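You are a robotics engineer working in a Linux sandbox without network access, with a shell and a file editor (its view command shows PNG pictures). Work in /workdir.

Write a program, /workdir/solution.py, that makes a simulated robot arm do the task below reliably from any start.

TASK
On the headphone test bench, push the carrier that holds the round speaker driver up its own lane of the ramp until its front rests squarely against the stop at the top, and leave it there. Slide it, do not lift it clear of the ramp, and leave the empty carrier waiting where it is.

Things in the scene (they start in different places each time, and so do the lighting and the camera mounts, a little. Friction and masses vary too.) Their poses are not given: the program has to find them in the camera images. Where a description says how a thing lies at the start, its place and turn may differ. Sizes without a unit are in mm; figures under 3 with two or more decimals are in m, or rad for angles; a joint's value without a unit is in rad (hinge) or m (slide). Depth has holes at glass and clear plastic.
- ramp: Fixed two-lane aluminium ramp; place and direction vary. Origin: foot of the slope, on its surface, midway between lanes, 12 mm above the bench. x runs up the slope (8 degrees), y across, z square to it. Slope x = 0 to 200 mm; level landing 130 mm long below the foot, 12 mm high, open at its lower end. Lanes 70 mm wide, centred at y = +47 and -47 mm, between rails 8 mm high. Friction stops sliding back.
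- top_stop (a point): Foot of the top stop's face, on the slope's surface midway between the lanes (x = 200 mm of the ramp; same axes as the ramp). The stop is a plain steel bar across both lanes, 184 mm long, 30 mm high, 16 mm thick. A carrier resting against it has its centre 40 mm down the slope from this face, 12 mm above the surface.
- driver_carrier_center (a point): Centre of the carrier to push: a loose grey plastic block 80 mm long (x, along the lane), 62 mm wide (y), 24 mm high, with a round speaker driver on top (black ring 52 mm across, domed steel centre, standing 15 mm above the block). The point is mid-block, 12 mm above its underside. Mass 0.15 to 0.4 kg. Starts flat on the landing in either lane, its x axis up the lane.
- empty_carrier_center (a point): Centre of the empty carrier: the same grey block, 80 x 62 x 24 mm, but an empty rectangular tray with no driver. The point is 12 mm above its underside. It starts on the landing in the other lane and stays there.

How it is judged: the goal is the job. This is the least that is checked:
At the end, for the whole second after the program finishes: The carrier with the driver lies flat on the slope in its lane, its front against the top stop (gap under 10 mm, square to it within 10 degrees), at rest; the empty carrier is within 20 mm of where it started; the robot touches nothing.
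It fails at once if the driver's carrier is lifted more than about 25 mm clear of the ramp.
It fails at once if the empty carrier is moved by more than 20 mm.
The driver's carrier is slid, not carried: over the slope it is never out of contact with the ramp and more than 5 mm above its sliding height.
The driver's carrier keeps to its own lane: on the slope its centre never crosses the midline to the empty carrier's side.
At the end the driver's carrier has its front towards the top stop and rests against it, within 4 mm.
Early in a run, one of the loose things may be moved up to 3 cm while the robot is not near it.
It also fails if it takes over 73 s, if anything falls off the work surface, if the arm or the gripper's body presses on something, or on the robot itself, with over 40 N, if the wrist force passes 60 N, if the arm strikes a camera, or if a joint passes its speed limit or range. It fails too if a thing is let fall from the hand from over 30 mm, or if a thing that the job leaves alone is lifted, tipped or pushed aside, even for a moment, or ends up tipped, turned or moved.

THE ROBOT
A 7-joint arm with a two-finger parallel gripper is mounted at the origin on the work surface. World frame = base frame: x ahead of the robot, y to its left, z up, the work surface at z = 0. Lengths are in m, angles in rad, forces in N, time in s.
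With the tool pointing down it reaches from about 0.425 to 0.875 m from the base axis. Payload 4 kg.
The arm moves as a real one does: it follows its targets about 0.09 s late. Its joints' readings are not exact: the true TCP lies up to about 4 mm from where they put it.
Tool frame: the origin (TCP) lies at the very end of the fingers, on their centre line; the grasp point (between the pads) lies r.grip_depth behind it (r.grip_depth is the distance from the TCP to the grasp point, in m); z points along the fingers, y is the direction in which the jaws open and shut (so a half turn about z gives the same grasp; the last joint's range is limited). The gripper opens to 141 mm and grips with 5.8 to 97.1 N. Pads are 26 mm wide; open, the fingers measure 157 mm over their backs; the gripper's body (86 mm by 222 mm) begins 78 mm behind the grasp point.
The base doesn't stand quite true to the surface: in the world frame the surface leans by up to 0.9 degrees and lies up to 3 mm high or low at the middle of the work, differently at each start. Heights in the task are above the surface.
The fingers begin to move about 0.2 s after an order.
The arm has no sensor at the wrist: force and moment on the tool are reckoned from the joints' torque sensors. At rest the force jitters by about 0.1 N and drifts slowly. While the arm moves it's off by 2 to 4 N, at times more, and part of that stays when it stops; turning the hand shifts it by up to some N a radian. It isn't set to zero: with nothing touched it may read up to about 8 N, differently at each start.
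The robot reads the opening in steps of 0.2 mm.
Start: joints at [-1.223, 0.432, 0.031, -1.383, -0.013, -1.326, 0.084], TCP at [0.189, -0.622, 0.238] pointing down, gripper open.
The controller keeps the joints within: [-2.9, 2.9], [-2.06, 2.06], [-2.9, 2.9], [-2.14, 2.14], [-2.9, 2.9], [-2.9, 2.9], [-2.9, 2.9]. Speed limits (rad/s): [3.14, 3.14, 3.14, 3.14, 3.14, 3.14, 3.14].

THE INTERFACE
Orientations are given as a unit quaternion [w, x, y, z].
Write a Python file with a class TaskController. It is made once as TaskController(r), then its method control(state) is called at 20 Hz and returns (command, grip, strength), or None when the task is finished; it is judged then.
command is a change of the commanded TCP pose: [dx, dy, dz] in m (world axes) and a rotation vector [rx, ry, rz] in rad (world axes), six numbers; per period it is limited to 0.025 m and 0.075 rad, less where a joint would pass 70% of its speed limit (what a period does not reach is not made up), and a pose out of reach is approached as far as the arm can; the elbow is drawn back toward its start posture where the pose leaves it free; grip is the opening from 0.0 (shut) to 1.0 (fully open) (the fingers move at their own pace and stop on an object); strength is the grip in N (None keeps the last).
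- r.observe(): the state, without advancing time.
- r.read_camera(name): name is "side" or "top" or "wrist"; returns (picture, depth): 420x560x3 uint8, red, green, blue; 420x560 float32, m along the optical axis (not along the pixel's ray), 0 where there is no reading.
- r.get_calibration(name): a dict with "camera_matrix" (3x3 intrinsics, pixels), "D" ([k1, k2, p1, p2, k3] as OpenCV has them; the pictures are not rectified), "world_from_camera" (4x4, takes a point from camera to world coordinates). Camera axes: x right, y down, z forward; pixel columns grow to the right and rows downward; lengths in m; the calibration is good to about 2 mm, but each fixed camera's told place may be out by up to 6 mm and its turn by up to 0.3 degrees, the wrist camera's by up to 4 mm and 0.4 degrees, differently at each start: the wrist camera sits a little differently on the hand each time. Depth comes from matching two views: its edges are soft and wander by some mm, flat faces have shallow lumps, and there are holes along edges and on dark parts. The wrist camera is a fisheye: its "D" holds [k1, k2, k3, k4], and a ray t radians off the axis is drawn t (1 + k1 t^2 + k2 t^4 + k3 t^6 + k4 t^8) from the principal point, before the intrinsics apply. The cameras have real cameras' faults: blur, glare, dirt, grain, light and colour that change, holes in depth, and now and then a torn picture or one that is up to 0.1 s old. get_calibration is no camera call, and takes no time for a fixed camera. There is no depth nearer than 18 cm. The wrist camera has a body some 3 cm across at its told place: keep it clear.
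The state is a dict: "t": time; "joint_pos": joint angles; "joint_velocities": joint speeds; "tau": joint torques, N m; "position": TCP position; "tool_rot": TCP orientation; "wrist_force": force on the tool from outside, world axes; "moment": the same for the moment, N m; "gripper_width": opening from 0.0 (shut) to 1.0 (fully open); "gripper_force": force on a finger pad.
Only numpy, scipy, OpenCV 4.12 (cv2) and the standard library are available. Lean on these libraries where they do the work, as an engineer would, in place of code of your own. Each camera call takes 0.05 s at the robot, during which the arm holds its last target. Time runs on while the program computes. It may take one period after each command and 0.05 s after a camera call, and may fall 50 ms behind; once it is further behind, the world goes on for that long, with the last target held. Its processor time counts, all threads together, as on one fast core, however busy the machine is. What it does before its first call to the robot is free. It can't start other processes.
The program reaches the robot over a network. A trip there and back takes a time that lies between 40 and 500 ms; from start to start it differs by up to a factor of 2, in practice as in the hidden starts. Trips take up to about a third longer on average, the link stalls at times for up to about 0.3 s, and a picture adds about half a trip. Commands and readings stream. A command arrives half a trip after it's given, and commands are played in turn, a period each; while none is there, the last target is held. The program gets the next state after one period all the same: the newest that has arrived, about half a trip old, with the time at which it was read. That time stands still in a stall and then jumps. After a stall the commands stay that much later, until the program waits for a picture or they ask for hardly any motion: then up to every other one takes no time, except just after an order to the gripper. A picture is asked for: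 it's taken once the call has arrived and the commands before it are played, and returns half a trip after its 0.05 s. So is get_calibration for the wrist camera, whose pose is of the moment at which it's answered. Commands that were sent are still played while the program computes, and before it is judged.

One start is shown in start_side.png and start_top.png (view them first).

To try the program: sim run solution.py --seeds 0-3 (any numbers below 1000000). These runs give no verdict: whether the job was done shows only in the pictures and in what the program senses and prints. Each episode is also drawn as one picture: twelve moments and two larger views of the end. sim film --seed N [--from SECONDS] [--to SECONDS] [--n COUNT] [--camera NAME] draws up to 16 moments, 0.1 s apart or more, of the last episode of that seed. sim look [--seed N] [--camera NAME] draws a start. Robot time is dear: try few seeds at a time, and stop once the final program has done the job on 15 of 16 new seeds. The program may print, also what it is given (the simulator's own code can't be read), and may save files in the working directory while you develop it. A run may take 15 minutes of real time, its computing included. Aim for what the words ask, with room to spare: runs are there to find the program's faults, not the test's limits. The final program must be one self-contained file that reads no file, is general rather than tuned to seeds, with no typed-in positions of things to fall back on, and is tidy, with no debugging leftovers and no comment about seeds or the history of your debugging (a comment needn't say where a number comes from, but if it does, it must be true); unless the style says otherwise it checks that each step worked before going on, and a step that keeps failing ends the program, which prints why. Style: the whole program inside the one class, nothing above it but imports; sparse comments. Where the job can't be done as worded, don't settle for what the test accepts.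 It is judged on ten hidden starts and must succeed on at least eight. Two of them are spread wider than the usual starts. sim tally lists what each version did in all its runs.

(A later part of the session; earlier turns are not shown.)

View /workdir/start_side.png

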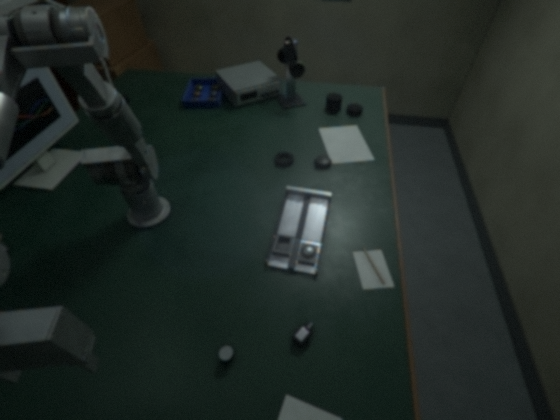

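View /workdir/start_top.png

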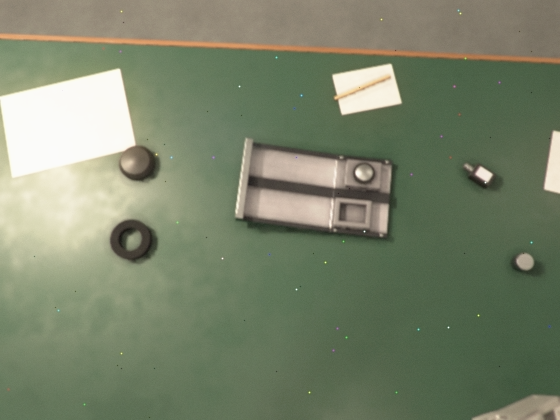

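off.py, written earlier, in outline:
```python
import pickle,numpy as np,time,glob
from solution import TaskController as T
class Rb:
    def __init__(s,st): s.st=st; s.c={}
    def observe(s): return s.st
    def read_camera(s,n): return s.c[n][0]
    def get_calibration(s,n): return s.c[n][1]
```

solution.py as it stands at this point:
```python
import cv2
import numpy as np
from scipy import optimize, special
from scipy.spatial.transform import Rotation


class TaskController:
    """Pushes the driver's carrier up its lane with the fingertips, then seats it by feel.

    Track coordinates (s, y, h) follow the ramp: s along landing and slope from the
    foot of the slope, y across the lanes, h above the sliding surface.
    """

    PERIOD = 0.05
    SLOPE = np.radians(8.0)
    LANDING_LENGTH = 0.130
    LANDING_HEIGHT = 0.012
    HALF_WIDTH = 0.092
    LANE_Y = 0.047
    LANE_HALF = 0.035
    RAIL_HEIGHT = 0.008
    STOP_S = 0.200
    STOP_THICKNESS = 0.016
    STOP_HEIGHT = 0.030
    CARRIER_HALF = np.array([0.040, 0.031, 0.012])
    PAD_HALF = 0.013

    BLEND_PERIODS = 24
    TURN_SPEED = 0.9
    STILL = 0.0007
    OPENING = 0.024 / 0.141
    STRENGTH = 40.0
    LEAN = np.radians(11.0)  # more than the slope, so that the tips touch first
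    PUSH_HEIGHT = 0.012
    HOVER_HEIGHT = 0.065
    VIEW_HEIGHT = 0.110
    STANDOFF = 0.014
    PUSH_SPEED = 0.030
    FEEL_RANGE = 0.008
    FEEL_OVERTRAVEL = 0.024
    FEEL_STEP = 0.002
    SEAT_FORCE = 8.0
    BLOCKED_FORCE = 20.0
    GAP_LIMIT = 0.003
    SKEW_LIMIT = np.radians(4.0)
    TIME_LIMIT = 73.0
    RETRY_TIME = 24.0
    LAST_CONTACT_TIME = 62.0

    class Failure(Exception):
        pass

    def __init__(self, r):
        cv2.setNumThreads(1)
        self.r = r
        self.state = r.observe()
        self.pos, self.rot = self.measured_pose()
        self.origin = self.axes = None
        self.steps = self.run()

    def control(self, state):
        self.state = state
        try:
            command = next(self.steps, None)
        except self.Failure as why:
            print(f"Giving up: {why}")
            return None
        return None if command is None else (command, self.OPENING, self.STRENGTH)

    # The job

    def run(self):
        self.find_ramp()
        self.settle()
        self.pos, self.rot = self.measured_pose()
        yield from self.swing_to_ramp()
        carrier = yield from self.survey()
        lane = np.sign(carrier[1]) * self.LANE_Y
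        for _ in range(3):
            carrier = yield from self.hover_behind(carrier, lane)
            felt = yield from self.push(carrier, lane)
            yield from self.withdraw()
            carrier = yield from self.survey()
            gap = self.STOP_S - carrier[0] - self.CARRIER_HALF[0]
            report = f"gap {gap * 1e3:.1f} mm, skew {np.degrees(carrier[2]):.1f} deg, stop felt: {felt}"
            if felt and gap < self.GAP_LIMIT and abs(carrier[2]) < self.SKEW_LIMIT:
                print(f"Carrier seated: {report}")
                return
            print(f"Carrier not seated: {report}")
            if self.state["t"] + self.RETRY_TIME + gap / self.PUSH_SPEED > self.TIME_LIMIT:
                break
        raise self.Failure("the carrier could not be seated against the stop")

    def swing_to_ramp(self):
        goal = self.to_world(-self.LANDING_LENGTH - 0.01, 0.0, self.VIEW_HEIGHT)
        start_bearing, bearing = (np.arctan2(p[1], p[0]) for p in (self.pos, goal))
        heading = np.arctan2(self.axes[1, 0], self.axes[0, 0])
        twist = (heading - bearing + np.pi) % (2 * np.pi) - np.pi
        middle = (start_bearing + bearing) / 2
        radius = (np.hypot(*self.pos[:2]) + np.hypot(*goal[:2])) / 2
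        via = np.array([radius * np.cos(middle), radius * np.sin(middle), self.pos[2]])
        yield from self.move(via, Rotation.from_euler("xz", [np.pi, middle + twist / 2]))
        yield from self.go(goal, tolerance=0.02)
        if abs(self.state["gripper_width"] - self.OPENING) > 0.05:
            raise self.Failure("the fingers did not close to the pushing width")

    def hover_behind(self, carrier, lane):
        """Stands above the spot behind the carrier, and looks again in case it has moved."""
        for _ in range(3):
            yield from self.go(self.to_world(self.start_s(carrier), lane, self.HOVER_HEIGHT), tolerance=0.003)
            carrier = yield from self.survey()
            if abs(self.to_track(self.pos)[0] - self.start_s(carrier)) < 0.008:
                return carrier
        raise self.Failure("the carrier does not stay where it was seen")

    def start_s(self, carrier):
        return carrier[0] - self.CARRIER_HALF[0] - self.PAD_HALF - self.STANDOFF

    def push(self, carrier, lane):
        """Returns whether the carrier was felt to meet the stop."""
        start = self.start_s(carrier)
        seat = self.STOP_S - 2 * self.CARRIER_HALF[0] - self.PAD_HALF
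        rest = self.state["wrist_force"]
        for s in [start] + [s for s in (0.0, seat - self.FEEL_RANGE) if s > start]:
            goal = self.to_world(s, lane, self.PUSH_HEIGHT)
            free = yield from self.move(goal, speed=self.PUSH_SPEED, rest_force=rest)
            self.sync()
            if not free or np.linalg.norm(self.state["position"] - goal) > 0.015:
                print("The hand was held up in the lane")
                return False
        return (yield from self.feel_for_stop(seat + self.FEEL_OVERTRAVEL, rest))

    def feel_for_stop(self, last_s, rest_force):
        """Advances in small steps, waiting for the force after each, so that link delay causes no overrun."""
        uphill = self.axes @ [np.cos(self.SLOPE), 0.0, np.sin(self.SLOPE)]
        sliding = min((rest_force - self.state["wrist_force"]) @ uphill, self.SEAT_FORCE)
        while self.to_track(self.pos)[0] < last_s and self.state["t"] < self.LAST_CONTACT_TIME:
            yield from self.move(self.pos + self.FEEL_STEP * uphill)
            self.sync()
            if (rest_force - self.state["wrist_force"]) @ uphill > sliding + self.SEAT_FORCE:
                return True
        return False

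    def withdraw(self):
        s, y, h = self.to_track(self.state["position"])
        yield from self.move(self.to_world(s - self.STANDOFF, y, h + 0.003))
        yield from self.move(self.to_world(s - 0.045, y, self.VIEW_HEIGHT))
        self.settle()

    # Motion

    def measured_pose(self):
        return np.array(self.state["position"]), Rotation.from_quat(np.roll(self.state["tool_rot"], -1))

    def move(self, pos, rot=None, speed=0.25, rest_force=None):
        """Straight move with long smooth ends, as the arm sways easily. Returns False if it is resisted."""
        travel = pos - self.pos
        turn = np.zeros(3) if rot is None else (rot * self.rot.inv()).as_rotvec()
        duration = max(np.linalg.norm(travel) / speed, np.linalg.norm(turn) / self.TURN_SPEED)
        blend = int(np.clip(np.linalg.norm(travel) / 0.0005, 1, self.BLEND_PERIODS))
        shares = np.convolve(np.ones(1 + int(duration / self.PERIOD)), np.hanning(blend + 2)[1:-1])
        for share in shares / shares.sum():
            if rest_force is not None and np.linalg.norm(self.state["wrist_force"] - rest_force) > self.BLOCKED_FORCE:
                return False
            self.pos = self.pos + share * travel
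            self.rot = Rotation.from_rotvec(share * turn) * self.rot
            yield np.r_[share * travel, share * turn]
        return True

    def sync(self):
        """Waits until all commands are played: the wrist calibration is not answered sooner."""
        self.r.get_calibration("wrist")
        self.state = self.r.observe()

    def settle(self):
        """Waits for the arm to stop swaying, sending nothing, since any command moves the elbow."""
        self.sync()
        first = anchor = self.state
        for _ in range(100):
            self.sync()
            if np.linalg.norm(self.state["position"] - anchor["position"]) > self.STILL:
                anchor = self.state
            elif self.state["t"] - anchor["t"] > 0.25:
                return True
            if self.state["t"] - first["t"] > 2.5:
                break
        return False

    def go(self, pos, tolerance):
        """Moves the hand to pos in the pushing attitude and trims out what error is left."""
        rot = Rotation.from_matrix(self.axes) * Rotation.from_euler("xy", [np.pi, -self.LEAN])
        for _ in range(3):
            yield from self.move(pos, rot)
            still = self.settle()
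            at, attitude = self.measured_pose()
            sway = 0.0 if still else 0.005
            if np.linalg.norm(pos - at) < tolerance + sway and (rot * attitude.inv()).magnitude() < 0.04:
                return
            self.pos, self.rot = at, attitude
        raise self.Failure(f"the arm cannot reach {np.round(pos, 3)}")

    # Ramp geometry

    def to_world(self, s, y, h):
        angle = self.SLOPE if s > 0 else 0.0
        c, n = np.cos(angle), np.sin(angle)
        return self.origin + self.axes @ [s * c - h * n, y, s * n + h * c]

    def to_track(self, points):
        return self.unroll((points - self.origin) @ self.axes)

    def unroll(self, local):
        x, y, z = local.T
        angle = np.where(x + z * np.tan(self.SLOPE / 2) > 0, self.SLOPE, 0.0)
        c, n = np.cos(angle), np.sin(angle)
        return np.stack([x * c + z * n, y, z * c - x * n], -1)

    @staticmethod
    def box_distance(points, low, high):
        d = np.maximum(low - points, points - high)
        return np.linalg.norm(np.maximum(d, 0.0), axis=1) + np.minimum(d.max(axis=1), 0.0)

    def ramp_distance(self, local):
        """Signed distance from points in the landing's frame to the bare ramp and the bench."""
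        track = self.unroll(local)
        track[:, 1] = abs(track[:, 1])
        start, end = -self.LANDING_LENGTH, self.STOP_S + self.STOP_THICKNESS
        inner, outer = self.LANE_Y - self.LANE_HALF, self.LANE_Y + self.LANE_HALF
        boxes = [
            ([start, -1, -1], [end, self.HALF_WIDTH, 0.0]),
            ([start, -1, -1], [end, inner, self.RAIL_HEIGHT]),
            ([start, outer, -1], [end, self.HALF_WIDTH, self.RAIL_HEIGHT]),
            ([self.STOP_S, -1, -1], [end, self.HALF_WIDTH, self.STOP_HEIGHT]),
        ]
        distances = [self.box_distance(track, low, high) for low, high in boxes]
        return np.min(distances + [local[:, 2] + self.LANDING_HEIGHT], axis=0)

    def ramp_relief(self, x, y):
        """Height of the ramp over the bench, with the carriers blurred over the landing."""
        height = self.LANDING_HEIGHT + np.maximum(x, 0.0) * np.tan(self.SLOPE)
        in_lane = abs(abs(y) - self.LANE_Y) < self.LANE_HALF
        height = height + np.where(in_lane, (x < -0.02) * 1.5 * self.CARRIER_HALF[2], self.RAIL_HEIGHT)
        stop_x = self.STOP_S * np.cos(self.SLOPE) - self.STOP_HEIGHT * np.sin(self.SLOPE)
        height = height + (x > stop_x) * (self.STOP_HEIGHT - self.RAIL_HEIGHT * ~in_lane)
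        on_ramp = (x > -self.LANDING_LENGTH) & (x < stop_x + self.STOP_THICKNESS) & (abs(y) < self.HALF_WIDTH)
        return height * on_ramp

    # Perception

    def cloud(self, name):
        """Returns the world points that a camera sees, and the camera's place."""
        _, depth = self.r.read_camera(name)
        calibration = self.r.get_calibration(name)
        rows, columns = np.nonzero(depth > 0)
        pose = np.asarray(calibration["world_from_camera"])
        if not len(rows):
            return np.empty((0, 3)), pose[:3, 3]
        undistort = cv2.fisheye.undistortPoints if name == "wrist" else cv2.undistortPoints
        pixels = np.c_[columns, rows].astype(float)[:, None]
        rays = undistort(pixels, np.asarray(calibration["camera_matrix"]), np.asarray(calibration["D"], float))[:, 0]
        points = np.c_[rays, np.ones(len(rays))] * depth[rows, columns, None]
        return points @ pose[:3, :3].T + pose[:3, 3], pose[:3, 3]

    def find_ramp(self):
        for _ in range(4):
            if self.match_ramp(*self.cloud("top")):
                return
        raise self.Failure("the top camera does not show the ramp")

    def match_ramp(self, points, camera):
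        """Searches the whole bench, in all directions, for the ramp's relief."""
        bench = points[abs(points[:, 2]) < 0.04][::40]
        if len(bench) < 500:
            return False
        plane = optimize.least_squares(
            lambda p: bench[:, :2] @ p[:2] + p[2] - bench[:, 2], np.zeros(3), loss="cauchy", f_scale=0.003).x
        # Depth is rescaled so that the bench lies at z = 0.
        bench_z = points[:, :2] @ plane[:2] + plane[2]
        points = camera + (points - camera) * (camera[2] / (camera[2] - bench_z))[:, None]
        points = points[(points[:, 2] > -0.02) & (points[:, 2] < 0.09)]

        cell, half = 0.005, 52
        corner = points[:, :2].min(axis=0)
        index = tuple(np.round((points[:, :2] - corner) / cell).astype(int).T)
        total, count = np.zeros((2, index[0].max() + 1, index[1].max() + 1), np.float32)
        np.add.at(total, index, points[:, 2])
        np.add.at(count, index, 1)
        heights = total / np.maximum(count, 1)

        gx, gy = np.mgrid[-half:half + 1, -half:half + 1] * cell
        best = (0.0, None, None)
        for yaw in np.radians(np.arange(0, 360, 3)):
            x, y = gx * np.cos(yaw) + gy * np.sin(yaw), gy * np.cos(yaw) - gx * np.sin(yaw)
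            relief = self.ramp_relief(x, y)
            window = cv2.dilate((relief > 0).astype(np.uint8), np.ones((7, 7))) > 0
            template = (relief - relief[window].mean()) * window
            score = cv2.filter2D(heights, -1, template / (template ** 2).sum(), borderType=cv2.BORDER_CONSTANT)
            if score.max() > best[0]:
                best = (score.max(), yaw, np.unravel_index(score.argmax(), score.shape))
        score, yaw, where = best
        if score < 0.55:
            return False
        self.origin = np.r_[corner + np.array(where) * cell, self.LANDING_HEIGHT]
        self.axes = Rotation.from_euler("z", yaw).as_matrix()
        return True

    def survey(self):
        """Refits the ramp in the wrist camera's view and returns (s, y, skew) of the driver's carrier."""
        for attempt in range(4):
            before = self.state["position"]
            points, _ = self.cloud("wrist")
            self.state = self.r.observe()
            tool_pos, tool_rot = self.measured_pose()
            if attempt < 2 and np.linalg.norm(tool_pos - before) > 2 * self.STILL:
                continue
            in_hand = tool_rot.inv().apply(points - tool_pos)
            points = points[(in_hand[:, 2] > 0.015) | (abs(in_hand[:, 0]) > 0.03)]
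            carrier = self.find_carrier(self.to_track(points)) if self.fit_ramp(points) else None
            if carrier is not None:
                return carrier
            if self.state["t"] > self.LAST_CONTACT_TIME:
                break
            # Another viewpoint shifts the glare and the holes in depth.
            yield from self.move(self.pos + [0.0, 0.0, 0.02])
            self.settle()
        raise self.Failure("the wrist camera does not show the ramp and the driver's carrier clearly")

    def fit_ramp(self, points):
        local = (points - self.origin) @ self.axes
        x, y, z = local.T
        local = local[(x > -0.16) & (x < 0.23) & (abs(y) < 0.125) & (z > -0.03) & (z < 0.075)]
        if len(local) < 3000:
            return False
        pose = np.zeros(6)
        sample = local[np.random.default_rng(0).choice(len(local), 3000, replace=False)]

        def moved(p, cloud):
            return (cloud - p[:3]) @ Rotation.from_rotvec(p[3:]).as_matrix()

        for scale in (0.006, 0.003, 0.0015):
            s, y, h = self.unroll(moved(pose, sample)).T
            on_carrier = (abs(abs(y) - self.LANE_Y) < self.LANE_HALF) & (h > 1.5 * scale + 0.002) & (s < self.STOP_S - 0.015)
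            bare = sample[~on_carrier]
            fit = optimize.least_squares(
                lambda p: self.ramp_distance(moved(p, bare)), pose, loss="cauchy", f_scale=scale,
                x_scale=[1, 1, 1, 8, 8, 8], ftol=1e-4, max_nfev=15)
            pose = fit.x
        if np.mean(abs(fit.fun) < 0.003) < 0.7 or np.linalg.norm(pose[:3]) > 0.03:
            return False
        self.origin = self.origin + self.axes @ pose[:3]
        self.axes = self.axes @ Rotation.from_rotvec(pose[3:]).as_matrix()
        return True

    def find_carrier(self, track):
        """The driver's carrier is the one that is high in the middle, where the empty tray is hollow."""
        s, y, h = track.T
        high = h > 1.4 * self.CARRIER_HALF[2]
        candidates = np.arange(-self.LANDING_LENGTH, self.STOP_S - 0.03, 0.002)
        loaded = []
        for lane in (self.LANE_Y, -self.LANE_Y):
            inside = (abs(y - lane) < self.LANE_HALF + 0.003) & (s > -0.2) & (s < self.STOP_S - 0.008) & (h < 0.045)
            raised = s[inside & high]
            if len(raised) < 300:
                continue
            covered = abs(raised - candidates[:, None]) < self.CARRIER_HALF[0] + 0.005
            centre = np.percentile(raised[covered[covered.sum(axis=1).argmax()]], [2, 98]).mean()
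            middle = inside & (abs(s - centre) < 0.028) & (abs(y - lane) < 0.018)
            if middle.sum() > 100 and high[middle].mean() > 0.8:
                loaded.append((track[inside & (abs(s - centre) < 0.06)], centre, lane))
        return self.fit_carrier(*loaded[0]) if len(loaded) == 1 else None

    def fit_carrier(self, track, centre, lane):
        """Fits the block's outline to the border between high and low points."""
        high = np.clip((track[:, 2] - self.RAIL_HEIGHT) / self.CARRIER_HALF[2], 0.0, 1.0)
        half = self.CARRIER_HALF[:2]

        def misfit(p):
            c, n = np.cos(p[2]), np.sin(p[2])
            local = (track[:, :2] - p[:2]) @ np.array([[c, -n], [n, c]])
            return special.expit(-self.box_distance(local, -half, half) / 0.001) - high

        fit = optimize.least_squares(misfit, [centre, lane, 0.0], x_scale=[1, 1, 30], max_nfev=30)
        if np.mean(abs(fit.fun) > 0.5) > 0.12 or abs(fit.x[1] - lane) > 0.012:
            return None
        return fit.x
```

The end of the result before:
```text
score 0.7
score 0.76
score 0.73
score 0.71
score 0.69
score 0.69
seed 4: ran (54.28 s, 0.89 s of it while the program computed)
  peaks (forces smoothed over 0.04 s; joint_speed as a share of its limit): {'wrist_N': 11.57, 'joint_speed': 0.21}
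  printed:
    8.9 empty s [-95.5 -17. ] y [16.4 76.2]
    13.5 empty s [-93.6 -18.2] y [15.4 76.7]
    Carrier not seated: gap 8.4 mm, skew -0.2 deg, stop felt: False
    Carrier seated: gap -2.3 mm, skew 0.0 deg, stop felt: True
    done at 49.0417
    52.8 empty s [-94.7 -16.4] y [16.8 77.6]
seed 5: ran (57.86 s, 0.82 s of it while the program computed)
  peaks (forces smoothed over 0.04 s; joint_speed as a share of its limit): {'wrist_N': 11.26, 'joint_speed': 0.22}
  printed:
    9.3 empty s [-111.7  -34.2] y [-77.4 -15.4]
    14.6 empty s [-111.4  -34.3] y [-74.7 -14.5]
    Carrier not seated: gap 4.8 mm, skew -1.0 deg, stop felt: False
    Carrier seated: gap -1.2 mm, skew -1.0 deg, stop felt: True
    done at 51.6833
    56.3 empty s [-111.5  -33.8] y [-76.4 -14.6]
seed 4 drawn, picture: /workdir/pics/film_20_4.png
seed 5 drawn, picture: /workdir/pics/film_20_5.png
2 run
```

```bash
cd /workdir; python3 - <<'E'
s=open('solution.py').read()
a=s.index("            window = cv2.dilate"); b=s.index("            if score.max()")
s=s[:a]+'''            window = cv2.dilate((relief > 0).astype(np.float32), np.ones((7, 7)))
            overlap = cv2.filter2D(heights, -1, relief, borderType=cv2.BORDER_CONSTANT)
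            energy = cv2.filter2D(heights ** 2, -1, window, borderType=cv2.BORDER_CONSTANT)
            # One minus the squared misfit, as a share of the relief's own energy.
            score = (2 * overlap - energy) / (relief ** 2).sum()
'''+s[b:]
s=s.replace("score < 0.55","score < 0.7")
open('solution.py','w').write(s)
open('sc.py','w').write(s.replace("        if score < 0.7","        print('score',round(float(score),3),'flip',round(float(al[(round(np.degrees(yaw)/3)+60)%120]),3),end=' ')\n        if score < 0.7").replace("        best = (0.0","        al=[]\n        best = (0.0").replace("            if score.max() >","            al.append(score.max())\n            if score.max() >"))
E
python3 - <<'E'
import pickle
from off import Rb,pose
from sc import TaskController as T
for k in range(6):
    d=pickle.load(open(f'/workdir/data/s{k}.pkl','rb')); r=Rb(d['st']); t=T(r); r.c['top']=(d['top'][2],d['top_cal']); t.find_ramp(); print(pose(t))
E
cat solution.py
```

```text
score 0.893 flip 0.652 (array([497.8, -15.7,  12. ]), np.float64(93.0))
score 0.885 flip 0.657 (array([629.8,  51.5,  12. ]), np.float64(108.0))
score 0.878 flip 0.639 (array([ 585.7, -111.2,   12. ]), np.float64(69.0))
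score 0.871 flip 0.631 (array([648.9, -26.6,  12. ]), np.float64(75.0))
score 0.867 flip 0.631 (array([604.2, -90.3,  12. ]), np.float64(72.0))
score 0.859 flip 0.651 (array([565.2, -76.4,  12. ]), np.float64(81.0))
import cv2
import numpy as np
from scipy import optimize, special
from scipy.spatial.transform import Rotation


class TaskController:
    """Pushes the driver's carrier up its lane with the fingertips, then seats it by feel.

    Track coordinates (s, y, h) follow the ramp: s along landing and slope from the
    foot of the slope, y across the lanes, h above the sliding surface.
    """

    PERIOD = 0.05
    SLOPE = np.radians(8.0)
    LANDING_LENGTH = 0.130
    LANDING_HEIGHT = 0.012
    HALF_WIDTH = 0.092
    LANE_Y = 0.047
    LANE_HALF = 0.035
    RAIL_HEIGHT = 0.008
    STOP_S = 0.200
    STOP_THICKNESS = 0.016
    STOP_HEIGHT = 0.030
    CARRIER_HALF = np.array([0.040, 0.031, 0.012])
    PAD_HALF = 0.013

    BLEND_PERIODS = 24
    TURN_SPEED = 0.9
    STILL = 0.0007
    OPENING = 0.024 / 0.141
    STRENGTH = 40.0
    LEAN = np.radians(11.0)  # more than the slope, so that the tips touch first
    PUSH_HEIGHT = 0.012
    HOVER_HEIGHT = 0.065
    VIEW_HEIGHT = 0.110
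    STANDOFF = 0.014
    PUSH_SPEED = 0.030
    FEEL_RANGE = 0.008
    FEEL_OVERTRAVEL = 0.024
    FEEL_STEP = 0.002
    SEAT_FORCE = 8.0
    BLOCKED_FORCE = 20.0
    GAP_LIMIT = 0.003
    SKEW_LIMIT = np.radians(4.0)
    TIME_LIMIT = 73.0
    RETRY_TIME = 24.0
    LAST_CONTACT_TIME = 62.0

    class Failure(Exception):
        pass

    def __init__(self, r):
        cv2.setNumThreads(1)
        self.r = r
        self.state = r.observe()
        self.pos, self.rot = self.measured_pose()
        self.origin = self.axes = None
        self.steps = self.run()

    def control(self, state):
        self.state = state
        try:
            command = next(self.steps, None)
        except self.Failure as why:
            print(f"Giving up: {why}")
            return None
        return None if command is None else (command, self.OPENING, self.STRENGTH)

    # The job

    def run(self):
        self.find_ramp()
        self.settle()
        self.pos, self.rot = self.measured_pose()
        yield from self.swing_to_ramp()
        carrier = yield from self.survey()
        lane = np.sign(carrier[1]) * self.LANE_Y
        for _ in range(3):
            carrier = yield from self.hover_behind(carrier, lane)
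            felt = yield from self.push(carrier, lane)
            yield from self.withdraw()
            carrier = yield from self.survey()
            gap = self.STOP_S - carrier[0] - self.CARRIER_HALF[0]
            report = f"gap {gap * 1e3:.1f} mm, skew {np.degrees(carrier[2]):.1f} deg, stop felt: {felt}"
            if felt and gap < self.GAP_LIMIT and abs(carrier[2]) < self.SKEW_LIMIT:
                print(f"Carrier seated: {report}")
                return
            print(f"Carrier not seated: {report}")
            if self.state["t"] + self.RETRY_TIME + gap / self.PUSH_SPEED > self.TIME_LIMIT:
                break
        raise self.Failure("the carrier could not be seated against the stop")

    def swing_to_ramp(self):
        goal = self.to_world(-self.LANDING_LENGTH - 0.01, 0.0, self.VIEW_HEIGHT)
        start_bearing, bearing = (np.arctan2(p[1], p[0]) for p in (self.pos, goal))
        heading = np.arctan2(self.axes[1, 0], self.axes[0, 0])
        twist = (heading - bearing + np.pi) % (2 * np.pi) - np.pi
        middle = (start_bearing + bearing) / 2
        radius = (np.hypot(*self.pos[:2]) + np.hypot(*goal[:2])) / 2
        via = np.array([radius * np.cos(middle), radius * np.sin(middle), self.pos[2]])
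        yield from self.move(via, Rotation.from_euler("xz", [np.pi, middle + twist / 2]))
        yield from self.go(goal, tolerance=0.02)
        if abs(self.state["gripper_width"] - self.OPENING) > 0.05:
            raise self.Failure("the fingers did not close to the pushing width")

    def hover_behind(self, carrier, lane):
        """Stands above the spot behind the carrier, and looks again in case it has moved."""
        for _ in range(3):
            yield from self.go(self.to_world(self.start_s(carrier), lane, self.HOVER_HEIGHT), tolerance=0.003)
            carrier = yield from self.survey()
            if abs(self.to_track(self.pos)[0] - self.start_s(carrier)) < 0.008:
                return carrier
        raise self.Failure("the carrier does not stay where it was seen")

    def start_s(self, carrier):
        return carrier[0] - self.CARRIER_HALF[0] - self.PAD_HALF - self.STANDOFF

    def push(self, carrier, lane):
        """Returns whether the carrier was felt to meet the stop."""
        start = self.start_s(carrier)
        seat = self.STOP_S - 2 * self.CARRIER_HALF[0] - self.PAD_HALF
        rest = self.state["wrist_force"]
        for s in [start] + [s for s in (0.0, seat - self.FEEL_RANGE) if s > start]:
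            goal = self.to_world(s, lane, self.PUSH_HEIGHT)
            free = yield from self.move(goal, speed=self.PUSH_SPEED, rest_force=rest)
            self.sync()
            if not free or np.linalg.norm(self.state["position"] - goal) > 0.015:
                print("The hand was held up in the lane")
                return False
        return (yield from self.feel_for_stop(seat + self.FEEL_OVERTRAVEL, rest))

    def feel_for_stop(self, last_s, rest_force):
        """Advances in small steps, waiting for the force after each, so that link delay causes no overrun."""
        uphill = self.axes @ [np.cos(self.SLOPE), 0.0, np.sin(self.SLOPE)]
        sliding = min((rest_force - self.state["wrist_force"]) @ uphill, self.SEAT_FORCE)
        while self.to_track(self.pos)[0] < last_s and self.state["t"] < self.LAST_CONTACT_TIME:
            yield from self.move(self.pos + self.FEEL_STEP * uphill)
            self.sync()
            if (rest_force - self.state["wrist_force"]) @ uphill > sliding + self.SEAT_FORCE:
                return True
        return False

    def withdraw(self):
        s, y, h = self.to_track(self.state["position"])
        yield from self.move(self.to_world(s - self.STANDOFF, y, h + 0.003))
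        yield from self.move(self.to_world(s - 0.045, y, self.VIEW_HEIGHT))
        self.settle()

    # Motion

    def measured_pose(self):
        return np.array(self.state["position"]), Rotation.from_quat(np.roll(self.state["tool_rot"], -1))

    def move(self, pos, rot=None, speed=0.25, rest_force=None):
        """Straight move with long smooth ends, as the arm sways easily. Returns False if it is resisted."""
        travel = pos - self.pos
        turn = np.zeros(3) if rot is None else (rot * self.rot.inv()).as_rotvec()
        duration = max(np.linalg.norm(travel) / speed, np.linalg.norm(turn) / self.TURN_SPEED)
        blend = int(np.clip(np.linalg.norm(travel) / 0.0005, 1, self.BLEND_PERIODS))
        shares = np.convolve(np.ones(1 + int(duration / self.PERIOD)), np.hanning(blend + 2)[1:-1])
        for share in shares / shares.sum():
            if rest_force is not None and np.linalg.norm(self.state["wrist_force"] - rest_force) > self.BLOCKED_FORCE:
                return False
            self.pos = self.pos + share * travel
            self.rot = Rotation.from_rotvec(share * turn) * self.rot
            yield np.r_[share * travel, share * turn]
        return True

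    def sync(self):
        """Waits until all commands are played: the wrist calibration is not answered sooner."""
        self.r.get_calibration("wrist")
        self.state = self.r.observe()

    def settle(self):
        """Waits for the arm to stop swaying, sending nothing, since any command moves the elbow."""
        self.sync()
        first = anchor = self.state
        for _ in range(100):
            self.sync()
            if np.linalg.norm(self.state["position"] - anchor["position"]) > self.STILL:
                anchor = self.state
            elif self.state["t"] - anchor["t"] > 0.25:
                return True
            if self.state["t"] - first["t"] > 2.5:
                break
        return False

    def go(self, pos, tolerance):
        """Moves the hand to pos in the pushing attitude and trims out what error is left."""
        rot = Rotation.from_matrix(self.axes) * Rotation.from_euler("xy", [np.pi, -self.LEAN])
        for _ in range(3):
            yield from self.move(pos, rot)
            still = self.settle()
            at, attitude = self.measured_pose()
            sway = 0.0 if still else 0.005
            if np.linalg.norm(pos - at) < tolerance + sway and (rot * attitude.inv()).magnitude() < 0.04:
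                return
            self.pos, self.rot = at, attitude
        raise self.Failure(f"the arm cannot reach {np.round(pos, 3)}")

    # Ramp geometry

    def to_world(self, s, y, h):
        angle = self.SLOPE if s > 0 else 0.0
        c, n = np.cos(angle), np.sin(angle)
        return self.origin + self.axes @ [s * c - h * n, y, s * n + h * c]

    def to_track(self, points):
        return self.unroll((points - self.origin) @ self.axes)

    def unroll(self, local):
        x, y, z = local.T
        angle = np.where(x + z * np.tan(self.SLOPE / 2) > 0, self.SLOPE, 0.0)
        c, n = np.cos(angle), np.sin(angle)
        return np.stack([x * c + z * n, y, z * c - x * n], -1)

    @staticmethod
    def box_distance(points, low, high):
        d = np.maximum(low - points, points - high)
        return np.linalg.norm(np.maximum(d, 0.0), axis=1) + np.minimum(d.max(axis=1), 0.0)

    def ramp_distance(self, local):
        """Signed distance from points in the landing's frame to the bare ramp and the bench."""
        track = self.unroll(local)
        track[:, 1] = abs(track[:, 1])
        start, end = -self.LANDING_LENGTH, self.STOP_S + self.STOP_THICKNESS
        inner, outer = self.LANE_Y - self.LANE_HALF, self.LANE_Y + self.LANE_HALF
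        boxes = [
            ([start, -1, -1], [end, self.HALF_WIDTH, 0.0]),
            ([start, -1, -1], [end, inner, self.RAIL_HEIGHT]),
            ([start, outer, -1], [end, self.HALF_WIDTH, self.RAIL_HEIGHT]),
            ([self.STOP_S, -1, -1], [end, self.HALF_WIDTH, self.STOP_HEIGHT]),
        ]
        distances = [self.box_distance(track, low, high) for low, high in boxes]
        return np.min(distances + [local[:, 2] + self.LANDING_HEIGHT], axis=0)

    def ramp_relief(self, x, y):
        """Height of the ramp over the bench, with the carriers blurred over the landing."""
        height = self.LANDING_HEIGHT + np.maximum(x, 0.0) * np.tan(self.SLOPE)
        in_lane = abs(abs(y) - self.LANE_Y) < self.LANE_HALF
        height = height + np.where(in_lane, (x < -0.02) * 1.5 * self.CARRIER_HALF[2], self.RAIL_HEIGHT)
        stop_x = self.STOP_S * np.cos(self.SLOPE) - self.STOP_HEIGHT * np.sin(self.SLOPE)
        height = height + (x > stop_x) * (self.STOP_HEIGHT - self.RAIL_HEIGHT * ~in_lane)
        on_ramp = (x > -self.LANDING_LENGTH) & (x < stop_x + self.STOP_THICKNESS) & (abs(y) < self.HALF_WIDTH)
        return height * on_ramp

    # Perception

    def cloud(self, name):
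        """Returns the world points that a camera sees, and the camera's place."""
        _, depth = self.r.read_camera(name)
        calibration = self.r.get_calibration(name)
        rows, columns = np.nonzero(depth > 0)
        pose = np.asarray(calibration["world_from_camera"])
        if not len(rows):
            return np.empty((0, 3)), pose[:3, 3]
        undistort = cv2.fisheye.undistortPoints if name == "wrist" else cv2.undistortPoints
        pixels = np.c_[columns, rows].astype(float)[:, None]
        rays = undistort(pixels, np.asarray(calibration["camera_matrix"]), np.asarray(calibration["D"], float))[:, 0]
        points = np.c_[rays, np.ones(len(rays))] * depth[rows, columns, None]
        return points @ pose[:3, :3].T + pose[:3, 3], pose[:3, 3]

    def find_ramp(self):
        for _ in range(4):
            if self.match_ramp(*self.cloud("top")):
                return
        raise self.Failure("the top camera does not show the ramp")

    def match_ramp(self, points, camera):
        """Searches the whole bench, in all directions, for the ramp's relief."""
        bench = points[abs(points[:, 2]) < 0.04][::40]
        if len(bench) < 500:
            return False
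        plane = optimize.least_squares(
            lambda p: bench[:, :2] @ p[:2] + p[2] - bench[:, 2], np.zeros(3), loss="cauchy", f_scale=0.003).x
        # Depth is rescaled so that the bench lies at z = 0.
        bench_z = points[:, :2] @ plane[:2] + plane[2]
        points = camera + (points - camera) * (camera[2] / (camera[2] - bench_z))[:, None]
        points = points[(points[:, 2] > -0.02) & (points[:, 2] < 0.09)]

        cell, half = 0.005, 52
        corner = points[:, :2].min(axis=0)
        index = tuple(np.round((points[:, :2] - corner) / cell).astype(int).T)
        total, count = np.zeros((2, index[0].max() + 1, index[1].max() + 1), np.float32)
        np.add.at(total, index, points[:, 2])
        np.add.at(count, index, 1)
        heights = total / np.maximum(count, 1)

        gx, gy = np.mgrid[-half:half + 1, -half:half + 1] * cell
        best = (0.0, None, None)
        for yaw in np.radians(np.arange(0, 360, 3)):
            x, y = gx * np.cos(yaw) + gy * np.sin(yaw), gy * np.cos(yaw) - gx * np.sin(yaw)
            relief = self.ramp_relief(x, y)
            window = cv2.dilate((relief > 0).astype(np.float32), np.ones((7, 7)))
            overlap = cv2.filter2D(heights, -1, relief, borderType=cv2.BORDER_CONSTANT)
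            energy = cv2.filter2D(heights ** 2, -1, window, borderType=cv2.BORDER_CONSTANT)
            # One minus the squared misfit, as a share of the relief's own energy.
            score = (2 * overlap - energy) / (relief ** 2).sum()
            if score.max() > best[0]:
                best = (score.max(), yaw, np.unravel_index(score.argmax(), score.shape))
        score, yaw, where = best
        if score < 0.7:
            return False
        self.origin = np.r_[corner + np.array(where) * cell, self.LANDING_HEIGHT]
        self.axes = Rotation.from_euler("z", yaw).as_matrix()
        return True

    def survey(self):
        """Refits the ramp in the wrist camera's view and returns (s, y, skew) of the driver's carrier."""
        for attempt in range(4):
            before = self.state["position"]
            points, _ = self.cloud("wrist")
            self.state = self.r.observe()
            tool_pos, tool_rot = self.measured_pose()
            if attempt < 2 and np.linalg.norm(tool_pos - before) > 2 * self.STILL:
                continue
            in_hand = tool_rot.inv().apply(points - tool_pos)
            points = points[(in_hand[:, 2] > 0.015) | (abs(in_hand[:, 0]) > 0.03)]
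            carrier = self.find_carrier(self.to_track(points)) if self.fit_ramp(points) else None
            if carrier is not None:
                return carrier
            if self.state["t"] > self.LAST_CONTACT_TIME:
                break
            # Another viewpoint shifts the glare and the holes in depth.
            yield from self.move(self.pos + [0.0, 0.0, 0.02])
            self.settle()
        raise self.Failure("the wrist camera does not show the ramp and the driver's carrier clearly")

    def fit_ramp(self, points):
        local = (points - self.origin) @ self.axes
        x, y, z = local.T
        local = local[(x > -0.16) & (x < 0.23) & (abs(y) < 0.125) & (z > -0.03) & (z < 0.075)]
        if len(local) < 3000:
            return False
        pose = np.zeros(6)
        sample = local[np.random.default_rng(0).choice(len(local), 3000, replace=False)]

        def moved(p, cloud):
            return (cloud - p[:3]) @ Rotation.from_rotvec(p[3:]).as_matrix()

        for scale in (0.006, 0.003, 0.0015):
            s, y, h = self.unroll(moved(pose, sample)).T
            on_carrier = (abs(abs(y) - self.LANE_Y) < self.LANE_HALF) & (h > 1.5 * scale + 0.002) & (s < self.STOP_S - 0.015)
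            bare = sample[~on_carrier]
            fit = optimize.least_squares(
                lambda p: self.ramp_distance(moved(p, bare)), pose, loss="cauchy", f_scale=scale,
                x_scale=[1, 1, 1, 8, 8, 8], ftol=1e-4, max_nfev=15)
            pose = fit.x
        if np.mean(abs(fit.fun) < 0.003) < 0.7 or np.linalg.norm(pose[:3]) > 0.03:
            return False
        self.origin = self.origin + self.axes @ pose[:3]
        self.axes = self.axes @ Rotation.from_rotvec(pose[3:]).as_matrix()
        return True

    def find_carrier(self, track):
        """The driver's carrier is the one that is high in the middle, where the empty tray is hollow."""
        s, y, h = track.T
        high = h > 1.4 * self.CARRIER_HALF[2]
        candidates = np.arange(-self.LANDING_LENGTH, self.STOP_S - 0.03, 0.002)
        loaded = []
        for lane in (self.LANE_Y, -self.LANE_Y):
            inside = (abs(y - lane) < self.LANE_HALF + 0.003) & (s > -0.2) & (s < self.STOP_S - 0.008) & (h < 0.045)
            raised = s[inside & high]
            if len(raised) < 300:
                continue
            covered = abs(raised - candidates[:, None]) < self.CARRIER_HALF[0] + 0.005
            centre = np.percentile(raised[covered[covered.sum(axis=1).argmax()]], [2, 98]).mean()
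            middle = inside & (abs(s - centre) < 0.028) & (abs(y - lane) < 0.018)
            if middle.sum() > 100 and high[middle].mean() > 0.8:
                loaded.append((track[inside & (abs(s - centre) < 0.06)], centre, lane))
        return self.fit_carrier(*loaded[0]) if len(loaded) == 1 else None

    def fit_carrier(self, track, centre, lane):
        """Fits the block's outline to the border between high and low points."""
        high = np.clip((track[:, 2] - self.RAIL_HEIGHT) / self.CARRIER_HALF[2], 0.0, 1.0)
        half = self.CARRIER_HALF[:2]

        def misfit(p):
            c, n = np.cos(p[2]), np.sin(p[2])
            local = (track[:, :2] - p[:2]) @ np.array([[c, -n], [n, c]])
            return special.expit(-self.box_distance(local, -half, half) / 0.001) - high

        fit = optimize.least_squares(misfit, [centre, lane, 0.0], x_scale=[1, 1, 30], max_nfev=30)
        if np.mean(abs(fit.fun) > 0.5) > 0.12 or abs(fit.x[1] - lane) > 0.012:
            return None
        return fit.x
```

```bash
cd /workdir; python3 - <<'E'
s=open('solution.py').read()
s=s.replace("""            on_carrier = (abs(abs(y) - self.LANE_Y) < self.LANE_HALF) & (h > 1.5 * scale + 0.002) & (s < self.STOP_S - 0.015)
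""","""            in_lane = (abs(abs(y) - self.LANE_Y) < self.LANE_HALF) & (s < self.STOP_S - 0.015)
            on_carrier = in_lane & (h > 1.5 * scale + 0.002)
""")
for d in ['Returns the world points that a camera sees, and the camera\'s place.','Moves the hand to pos in the pushing attitude and trims out what error is left.','Searches the whole bench, in all directions, for the ramp\'s relief.']:
    s=s.replace('        """'+d+'"""\n','')
s=s.replace("[s for s in (0.0, seat - self.FEEL_RANGE) if s > start]","[end for end in (0.0, seat - self.FEEL_RANGE) if end > start]")
open('solution.py','w').write(s)
E
sim run solution.py --seeds 100-107
```

```text
seed 100: ran (41.39 s, 0.67 s of it while the program computed)
  peaks (forces smoothed over 0.04 s; joint_speed as a share of its limit): {'wrist_N': 10.83, 'joint_speed': 0.22}
  printed:
    Carrier seated: gap -0.5 mm, skew -0.0 deg, stop felt: True
seed 101: ran (40.91 s, 0.65 s of it while the program computed)
  peaks (forces smoothed over 0.04 s; joint_speed as a share of its limit): {'wrist_N': 13.63, 'joint_speed': 0.22}
  printed:
    Carrier seated: gap -0.4 mm, skew 0.1 deg, stop felt: True
seed 102: ran (36.29 s, 0.65 s of it while the program computed)
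  peaks (forces smoothed over 0.04 s; joint_speed as a share of its limit): {'wrist_N': 12.63, 'joint_speed': 0.24}
  printed:
    Carrier seated: gap -0.4 mm, skew 0.5 deg, stop felt: True
seed 103: ran (37.75 s, 0.67 s of it while the program computed)
  peaks (forces smoothed over 0.04 s; joint_speed as a share of its limit): {'wrist_N': 11.4, 'joint_speed': 0.21}
  printed:
    Carrier seated: gap -0.3 mm, skew 0.4 deg, stop felt: True
seed 104: ran (36.43 s, 0.73 s of it while the program computed)
  peaks (forces smoothed over 0.04 s; joint_speed as a share of its limit): {'wrist_N': 11.51, 'joint_speed': 0.21}
  printed:
    Carrier seated: gap -2.5 mm, skew -1.0 deg, stop felt: True
seed 105: ran (41.12 s, 0.69 s of it while the program computed)
  peaks (forces smoothed over 0.04 s; joint_speed as a share of its limit): {'wrist_N': 11.94, 'joint_speed': 0.2}
  printed:
    Carrier seated: gap -0.7 mm, skew 0.6 deg, stop felt: True
seed 106: ran (42.87 s, 0.75 s of it while the program computed)
  peaks (forces smoothed over 0.04 s; joint_speed as a share of its limit): {'wrist_N': 11.25, 'joint_speed': 0.22}
  printed:
    Carrier seated: gap -2.2 mm, skew -0.6 deg, stop felt: True
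seed 107: ran (40.32 s, 0.67 s of it while the program computed)
  peaks (forces smoothed over 0.04 s; joint_speed as a share of its limit): {'wrist_N': 12.48, 'joint_speed': 0.22}
  printed:
    Carrier seated: gap -0.3 mm, skew 0.7 deg, stop felt: True
seed 100 drawn, picture: /workdir/pics/film_28_100.png
seed 101 drawn, picture: /workdir/pics/film_28_101.png
seed 102 drawn, picture: /workdir/pics/film_28_102.png
seed 103 drawn, picture: /workdir/pics/film_28_103.png
seed 104 drawn, picture: /workdir/pics/film_28_104.png
seed 105 drawn, picture: /workdir/pics/film_28_105.png
seed 106 drawn, picture: /workdir/pics/film_28_106.png
seed 107 drawn, picture: /workdir/pics/film_28_107.png
8 run
```

```bash
cd /workdir; sim run solution.py --seeds 108-115 | grep -v drawn; python3 - <<'E'
import cv2,glob,numpy as np
T=[]
for k in range(100,116):
    im=cv2.imread(glob.glob(f'pics/film_*_{k}.png')[0])
    a=cv2.resize(im[60:200,100:240],(280,280),interpolation=cv2.INTER_CUBIC); b=cv2.resize(im[510:650,1000:1140],(280,280),interpolation=cv2.INTER_CUBIC); c=cv2.resize(im[820:940,230:350],(280,280),interpolation=cv2.INTER_CUBIC)
    t=np.hstack([a,b,c]); cv2.putText(t,str(k),(5,20),0,.7,(0,255,255),2); T.append(t)
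for n,S in (('a',T[:8]),('b',T[8:])): cv2.imwrite(n+'.png',np.vstack([np.hstack(S[i:i+2]) for i in range(0,8,2)]))
E
sim tally
```

View /workdir/a.png

View /workdir/b.png

```text
seed 108: ran (36.82 s, 0.72 s of it while the program computed)
  peaks (forces smoothed over 0.04 s; joint_speed as a share of its limit): {'wrist_N': 10.64, 'joint_speed': 0.24}
  printed:
    Carrier seated: gap -1.3 mm, skew 1.8 deg, stop felt: True
seed 109: ran (37.14 s, 0.73 s of it while the program computed)
  peaks (forces smoothed over 0.04 s; joint_speed as a share of its limit): {'wrist_N': 10.73, 'joint_speed': 0.22}
  printed:
    Carrier seated: gap -1.2 mm, skew -0.5 deg, stop felt: True
seed 110: ran (40.64 s, 0.88 s of it while the program computed)
  peaks (forces smoothed over 0.04 s; joint_speed as a share of its limit): {'wrist_N': 12.43, 'joint_speed': 0.2}
  printed:
    Carrier seated: gap -0.6 mm, skew -0.9 deg, stop felt: True
seed 111: ran (40.17 s, 0.74 s of it while the program computed)
  peaks (forces smoothed over 0.04 s; joint_speed as a share of its limit): {'wrist_N': 12.23, 'joint_speed': 0.24}
  printed:
    Carrier seated: gap -1.0 mm, skew -0.5 deg, stop felt: True
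seed 112: ran (38.36 s, 0.71 s of it while the program computed)
  peaks (forces smoothed over 0.04 s; joint_speed as a share of its limit): {'wrist_N': 12.35, 'joint_speed': 0.2}
  printed:
    Carrier seated: gap -1.4 mm, skew -0.4 deg, stop felt: True
seed 113: ran (36.79 s, 0.79 s of it while the program computed)
  peaks (forces smoothed over 0.04 s; joint_speed as a share of its limit): {'wrist_N': 11.76, 'joint_speed': 0.19}
  printed:
    Carrier seated: gap -1.4 mm, skew 1.0 deg, stop felt: True
seed 114: ran (39.53 s, 0.63 s of it while the program computed)
  peaks (forces smoothed over 0.04 s; joint_speed as a share of its limit): {'wrist_N': 15.19, 'joint_speed': 0.23}
  printed:
    Carrier seated: gap -1.2 mm, skew -0.1 deg, stop felt: True
seed 115: ran (38.75 s, 0.69 s of it while the program computed)
  peaks (forces smoothed over 0.04 s; joint_speed as a share of its limit): {'wrist_N': 11.78, 'joint_speed': 0.2}
  printed:
    Carrier seated: gap -1.3 mm, skew 0.5 deg, stop felt: True
8 run
version 1, cap.py: 6 runs, on seeds 0-5; peak wrist force 1 N, highest fall 0 mm, largest shift of a thing to be left alone 0 mm
version 2, base.py: 3 runs, on seeds 0-2; peak wrist force 5 N, highest fall 0 mm, largest shift of a thing to be left alone 0 mm
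version 3, t1.py: 2 runs, on seeds 0-1; peak wrist force 5 N, highest fall 0 mm, largest shift of a thing to be left alone 0 mm
version 4, t1.py: 1 runs, on seeds 1; peak wrist force 5 N, highest fall 0 mm, largest shift of a thing to be left alone 0 mm
version 5, dbg.py: 2 runs, on seeds 0-1; peak wrist force 11 N, highest fall 0 mm, largest shift of a thing to be left alone 0 mm
version 6, dbg.py: 4 runs, on seeds 0-3; peak wrist force 12 N, highest fall 0 mm, largest shift of a thing to be left alone 0 mm
version 7, inj.py: 2 runs, on seeds 4-5; peak wrist force 12 N, highest fall 0 mm, largest shift of a thing to be left alone 0 mm
version 8, solution.py as it stands: 16 runs, on seeds 100-115; peak wrist force 15 N, highest fall 0 mm, largest shift of a thing to be left alone 0 mm
```

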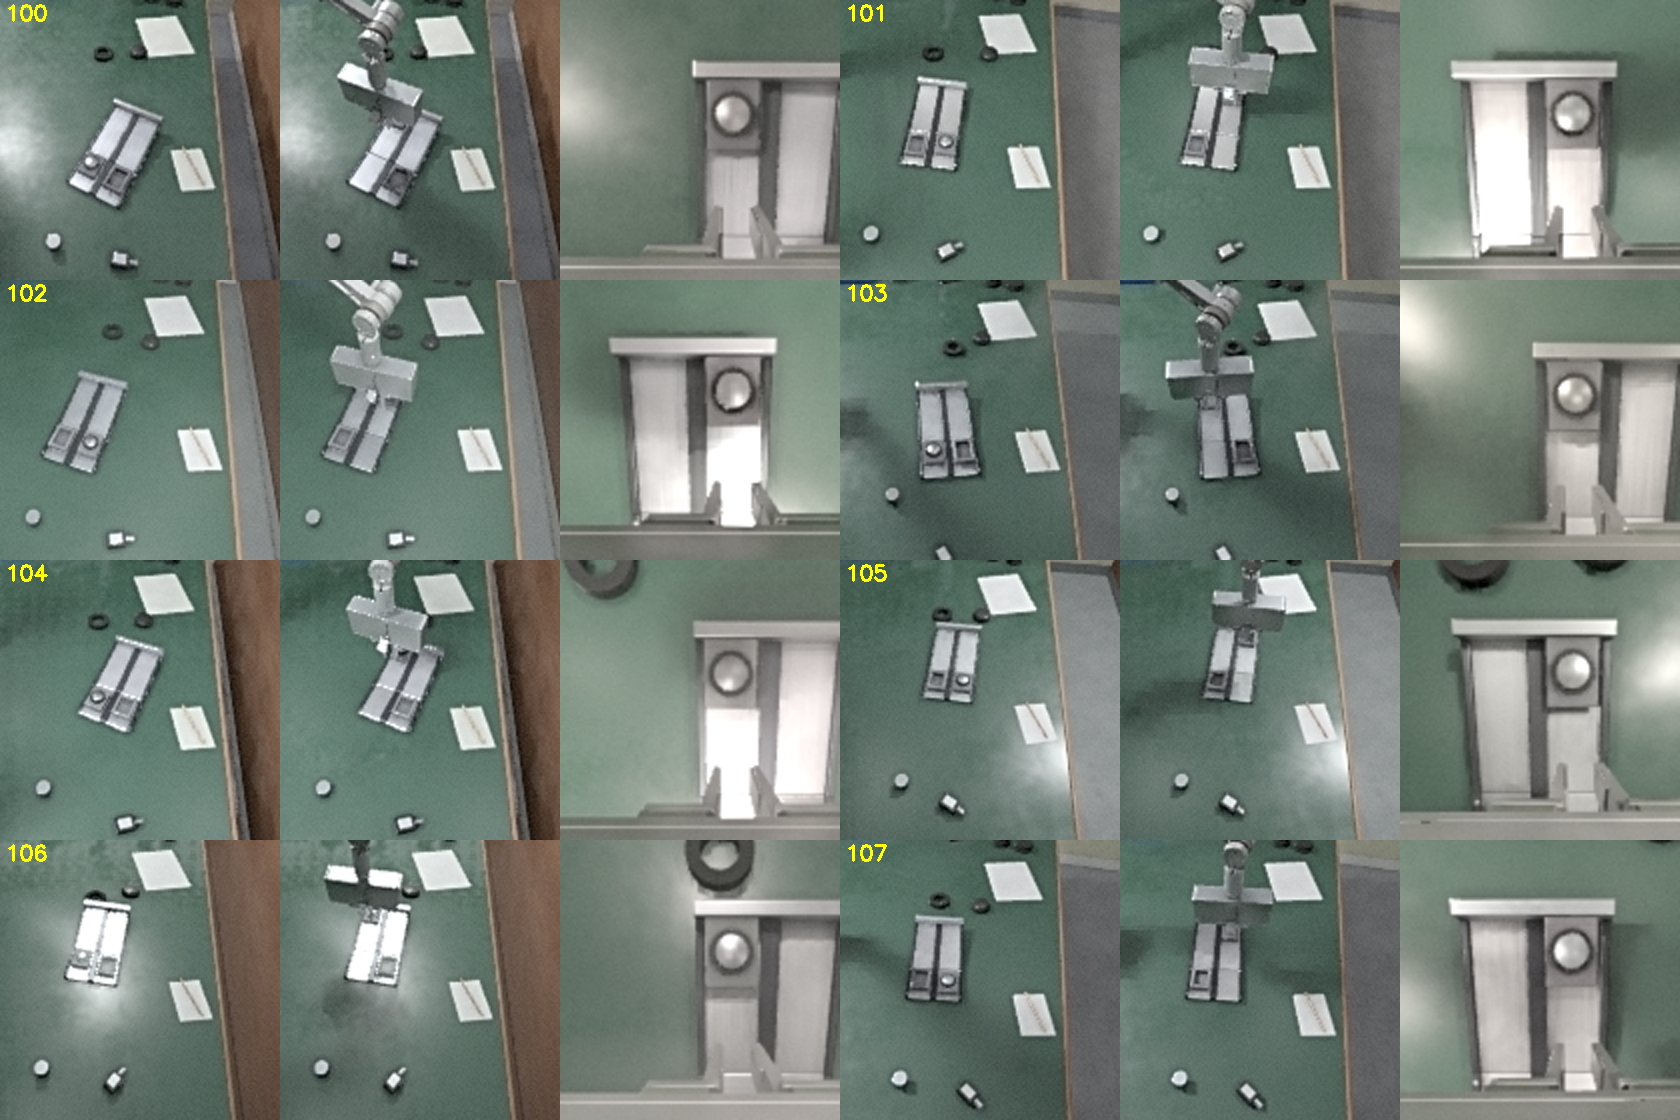

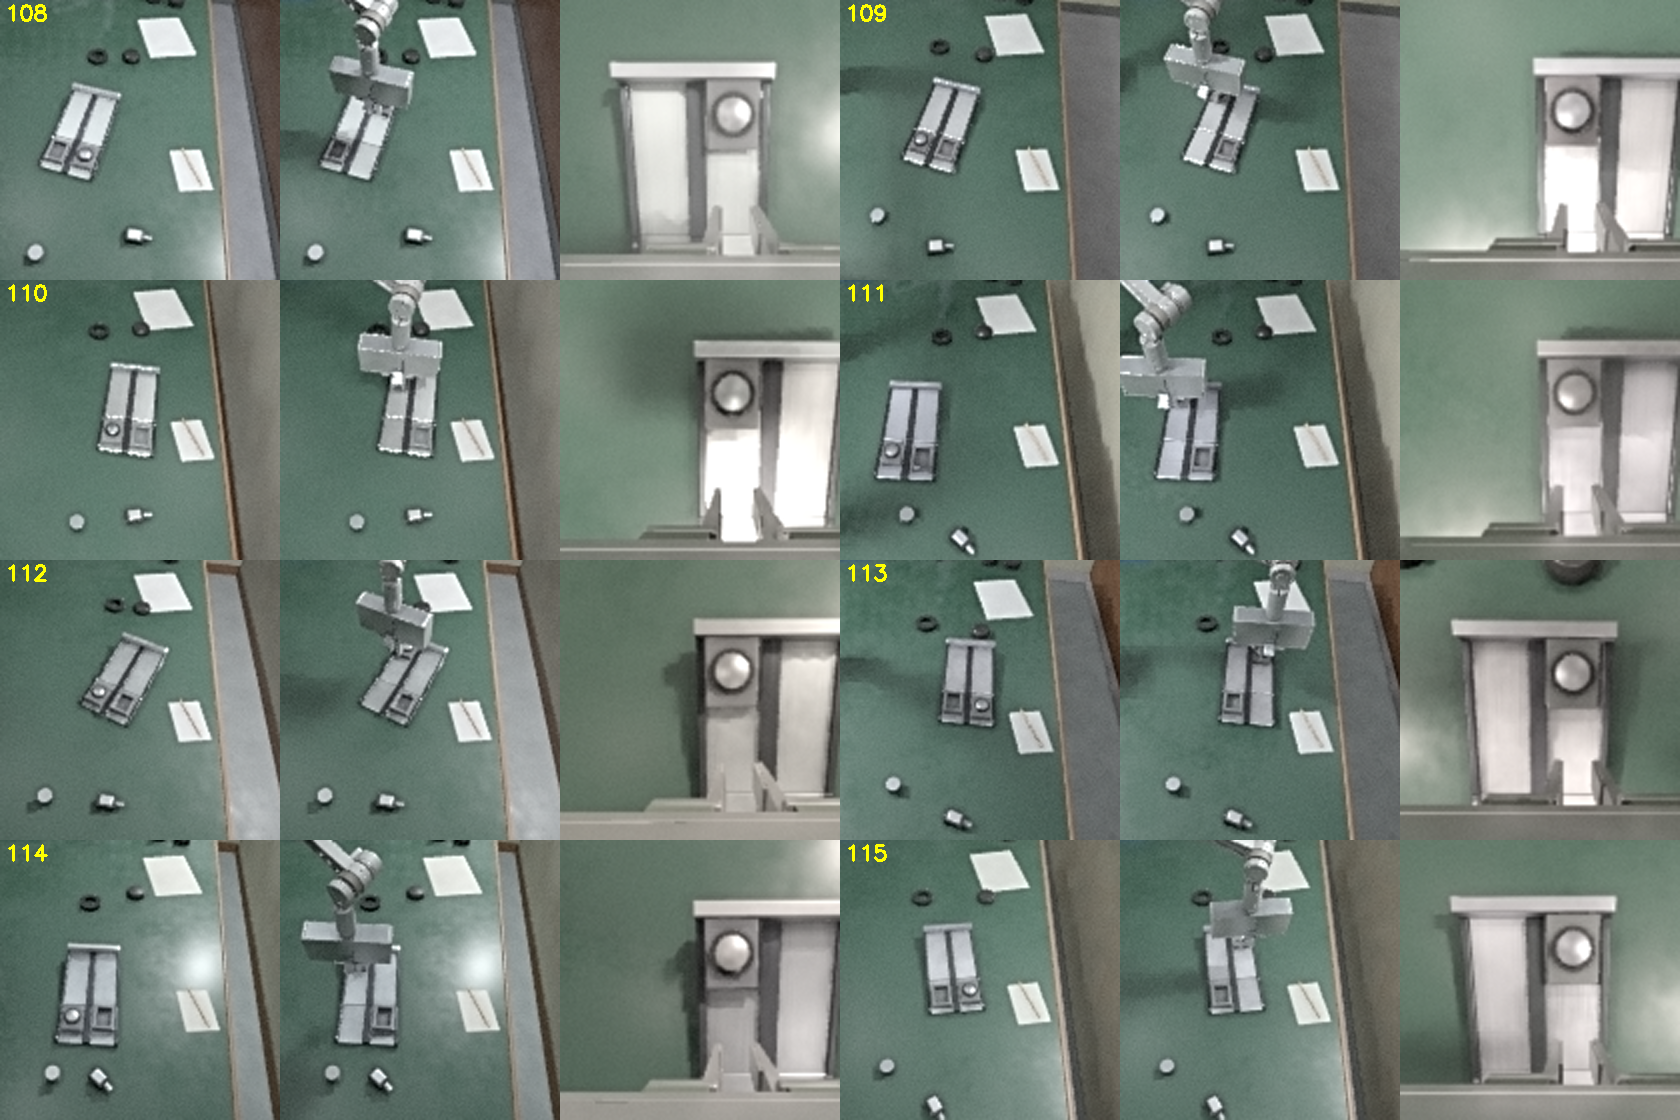

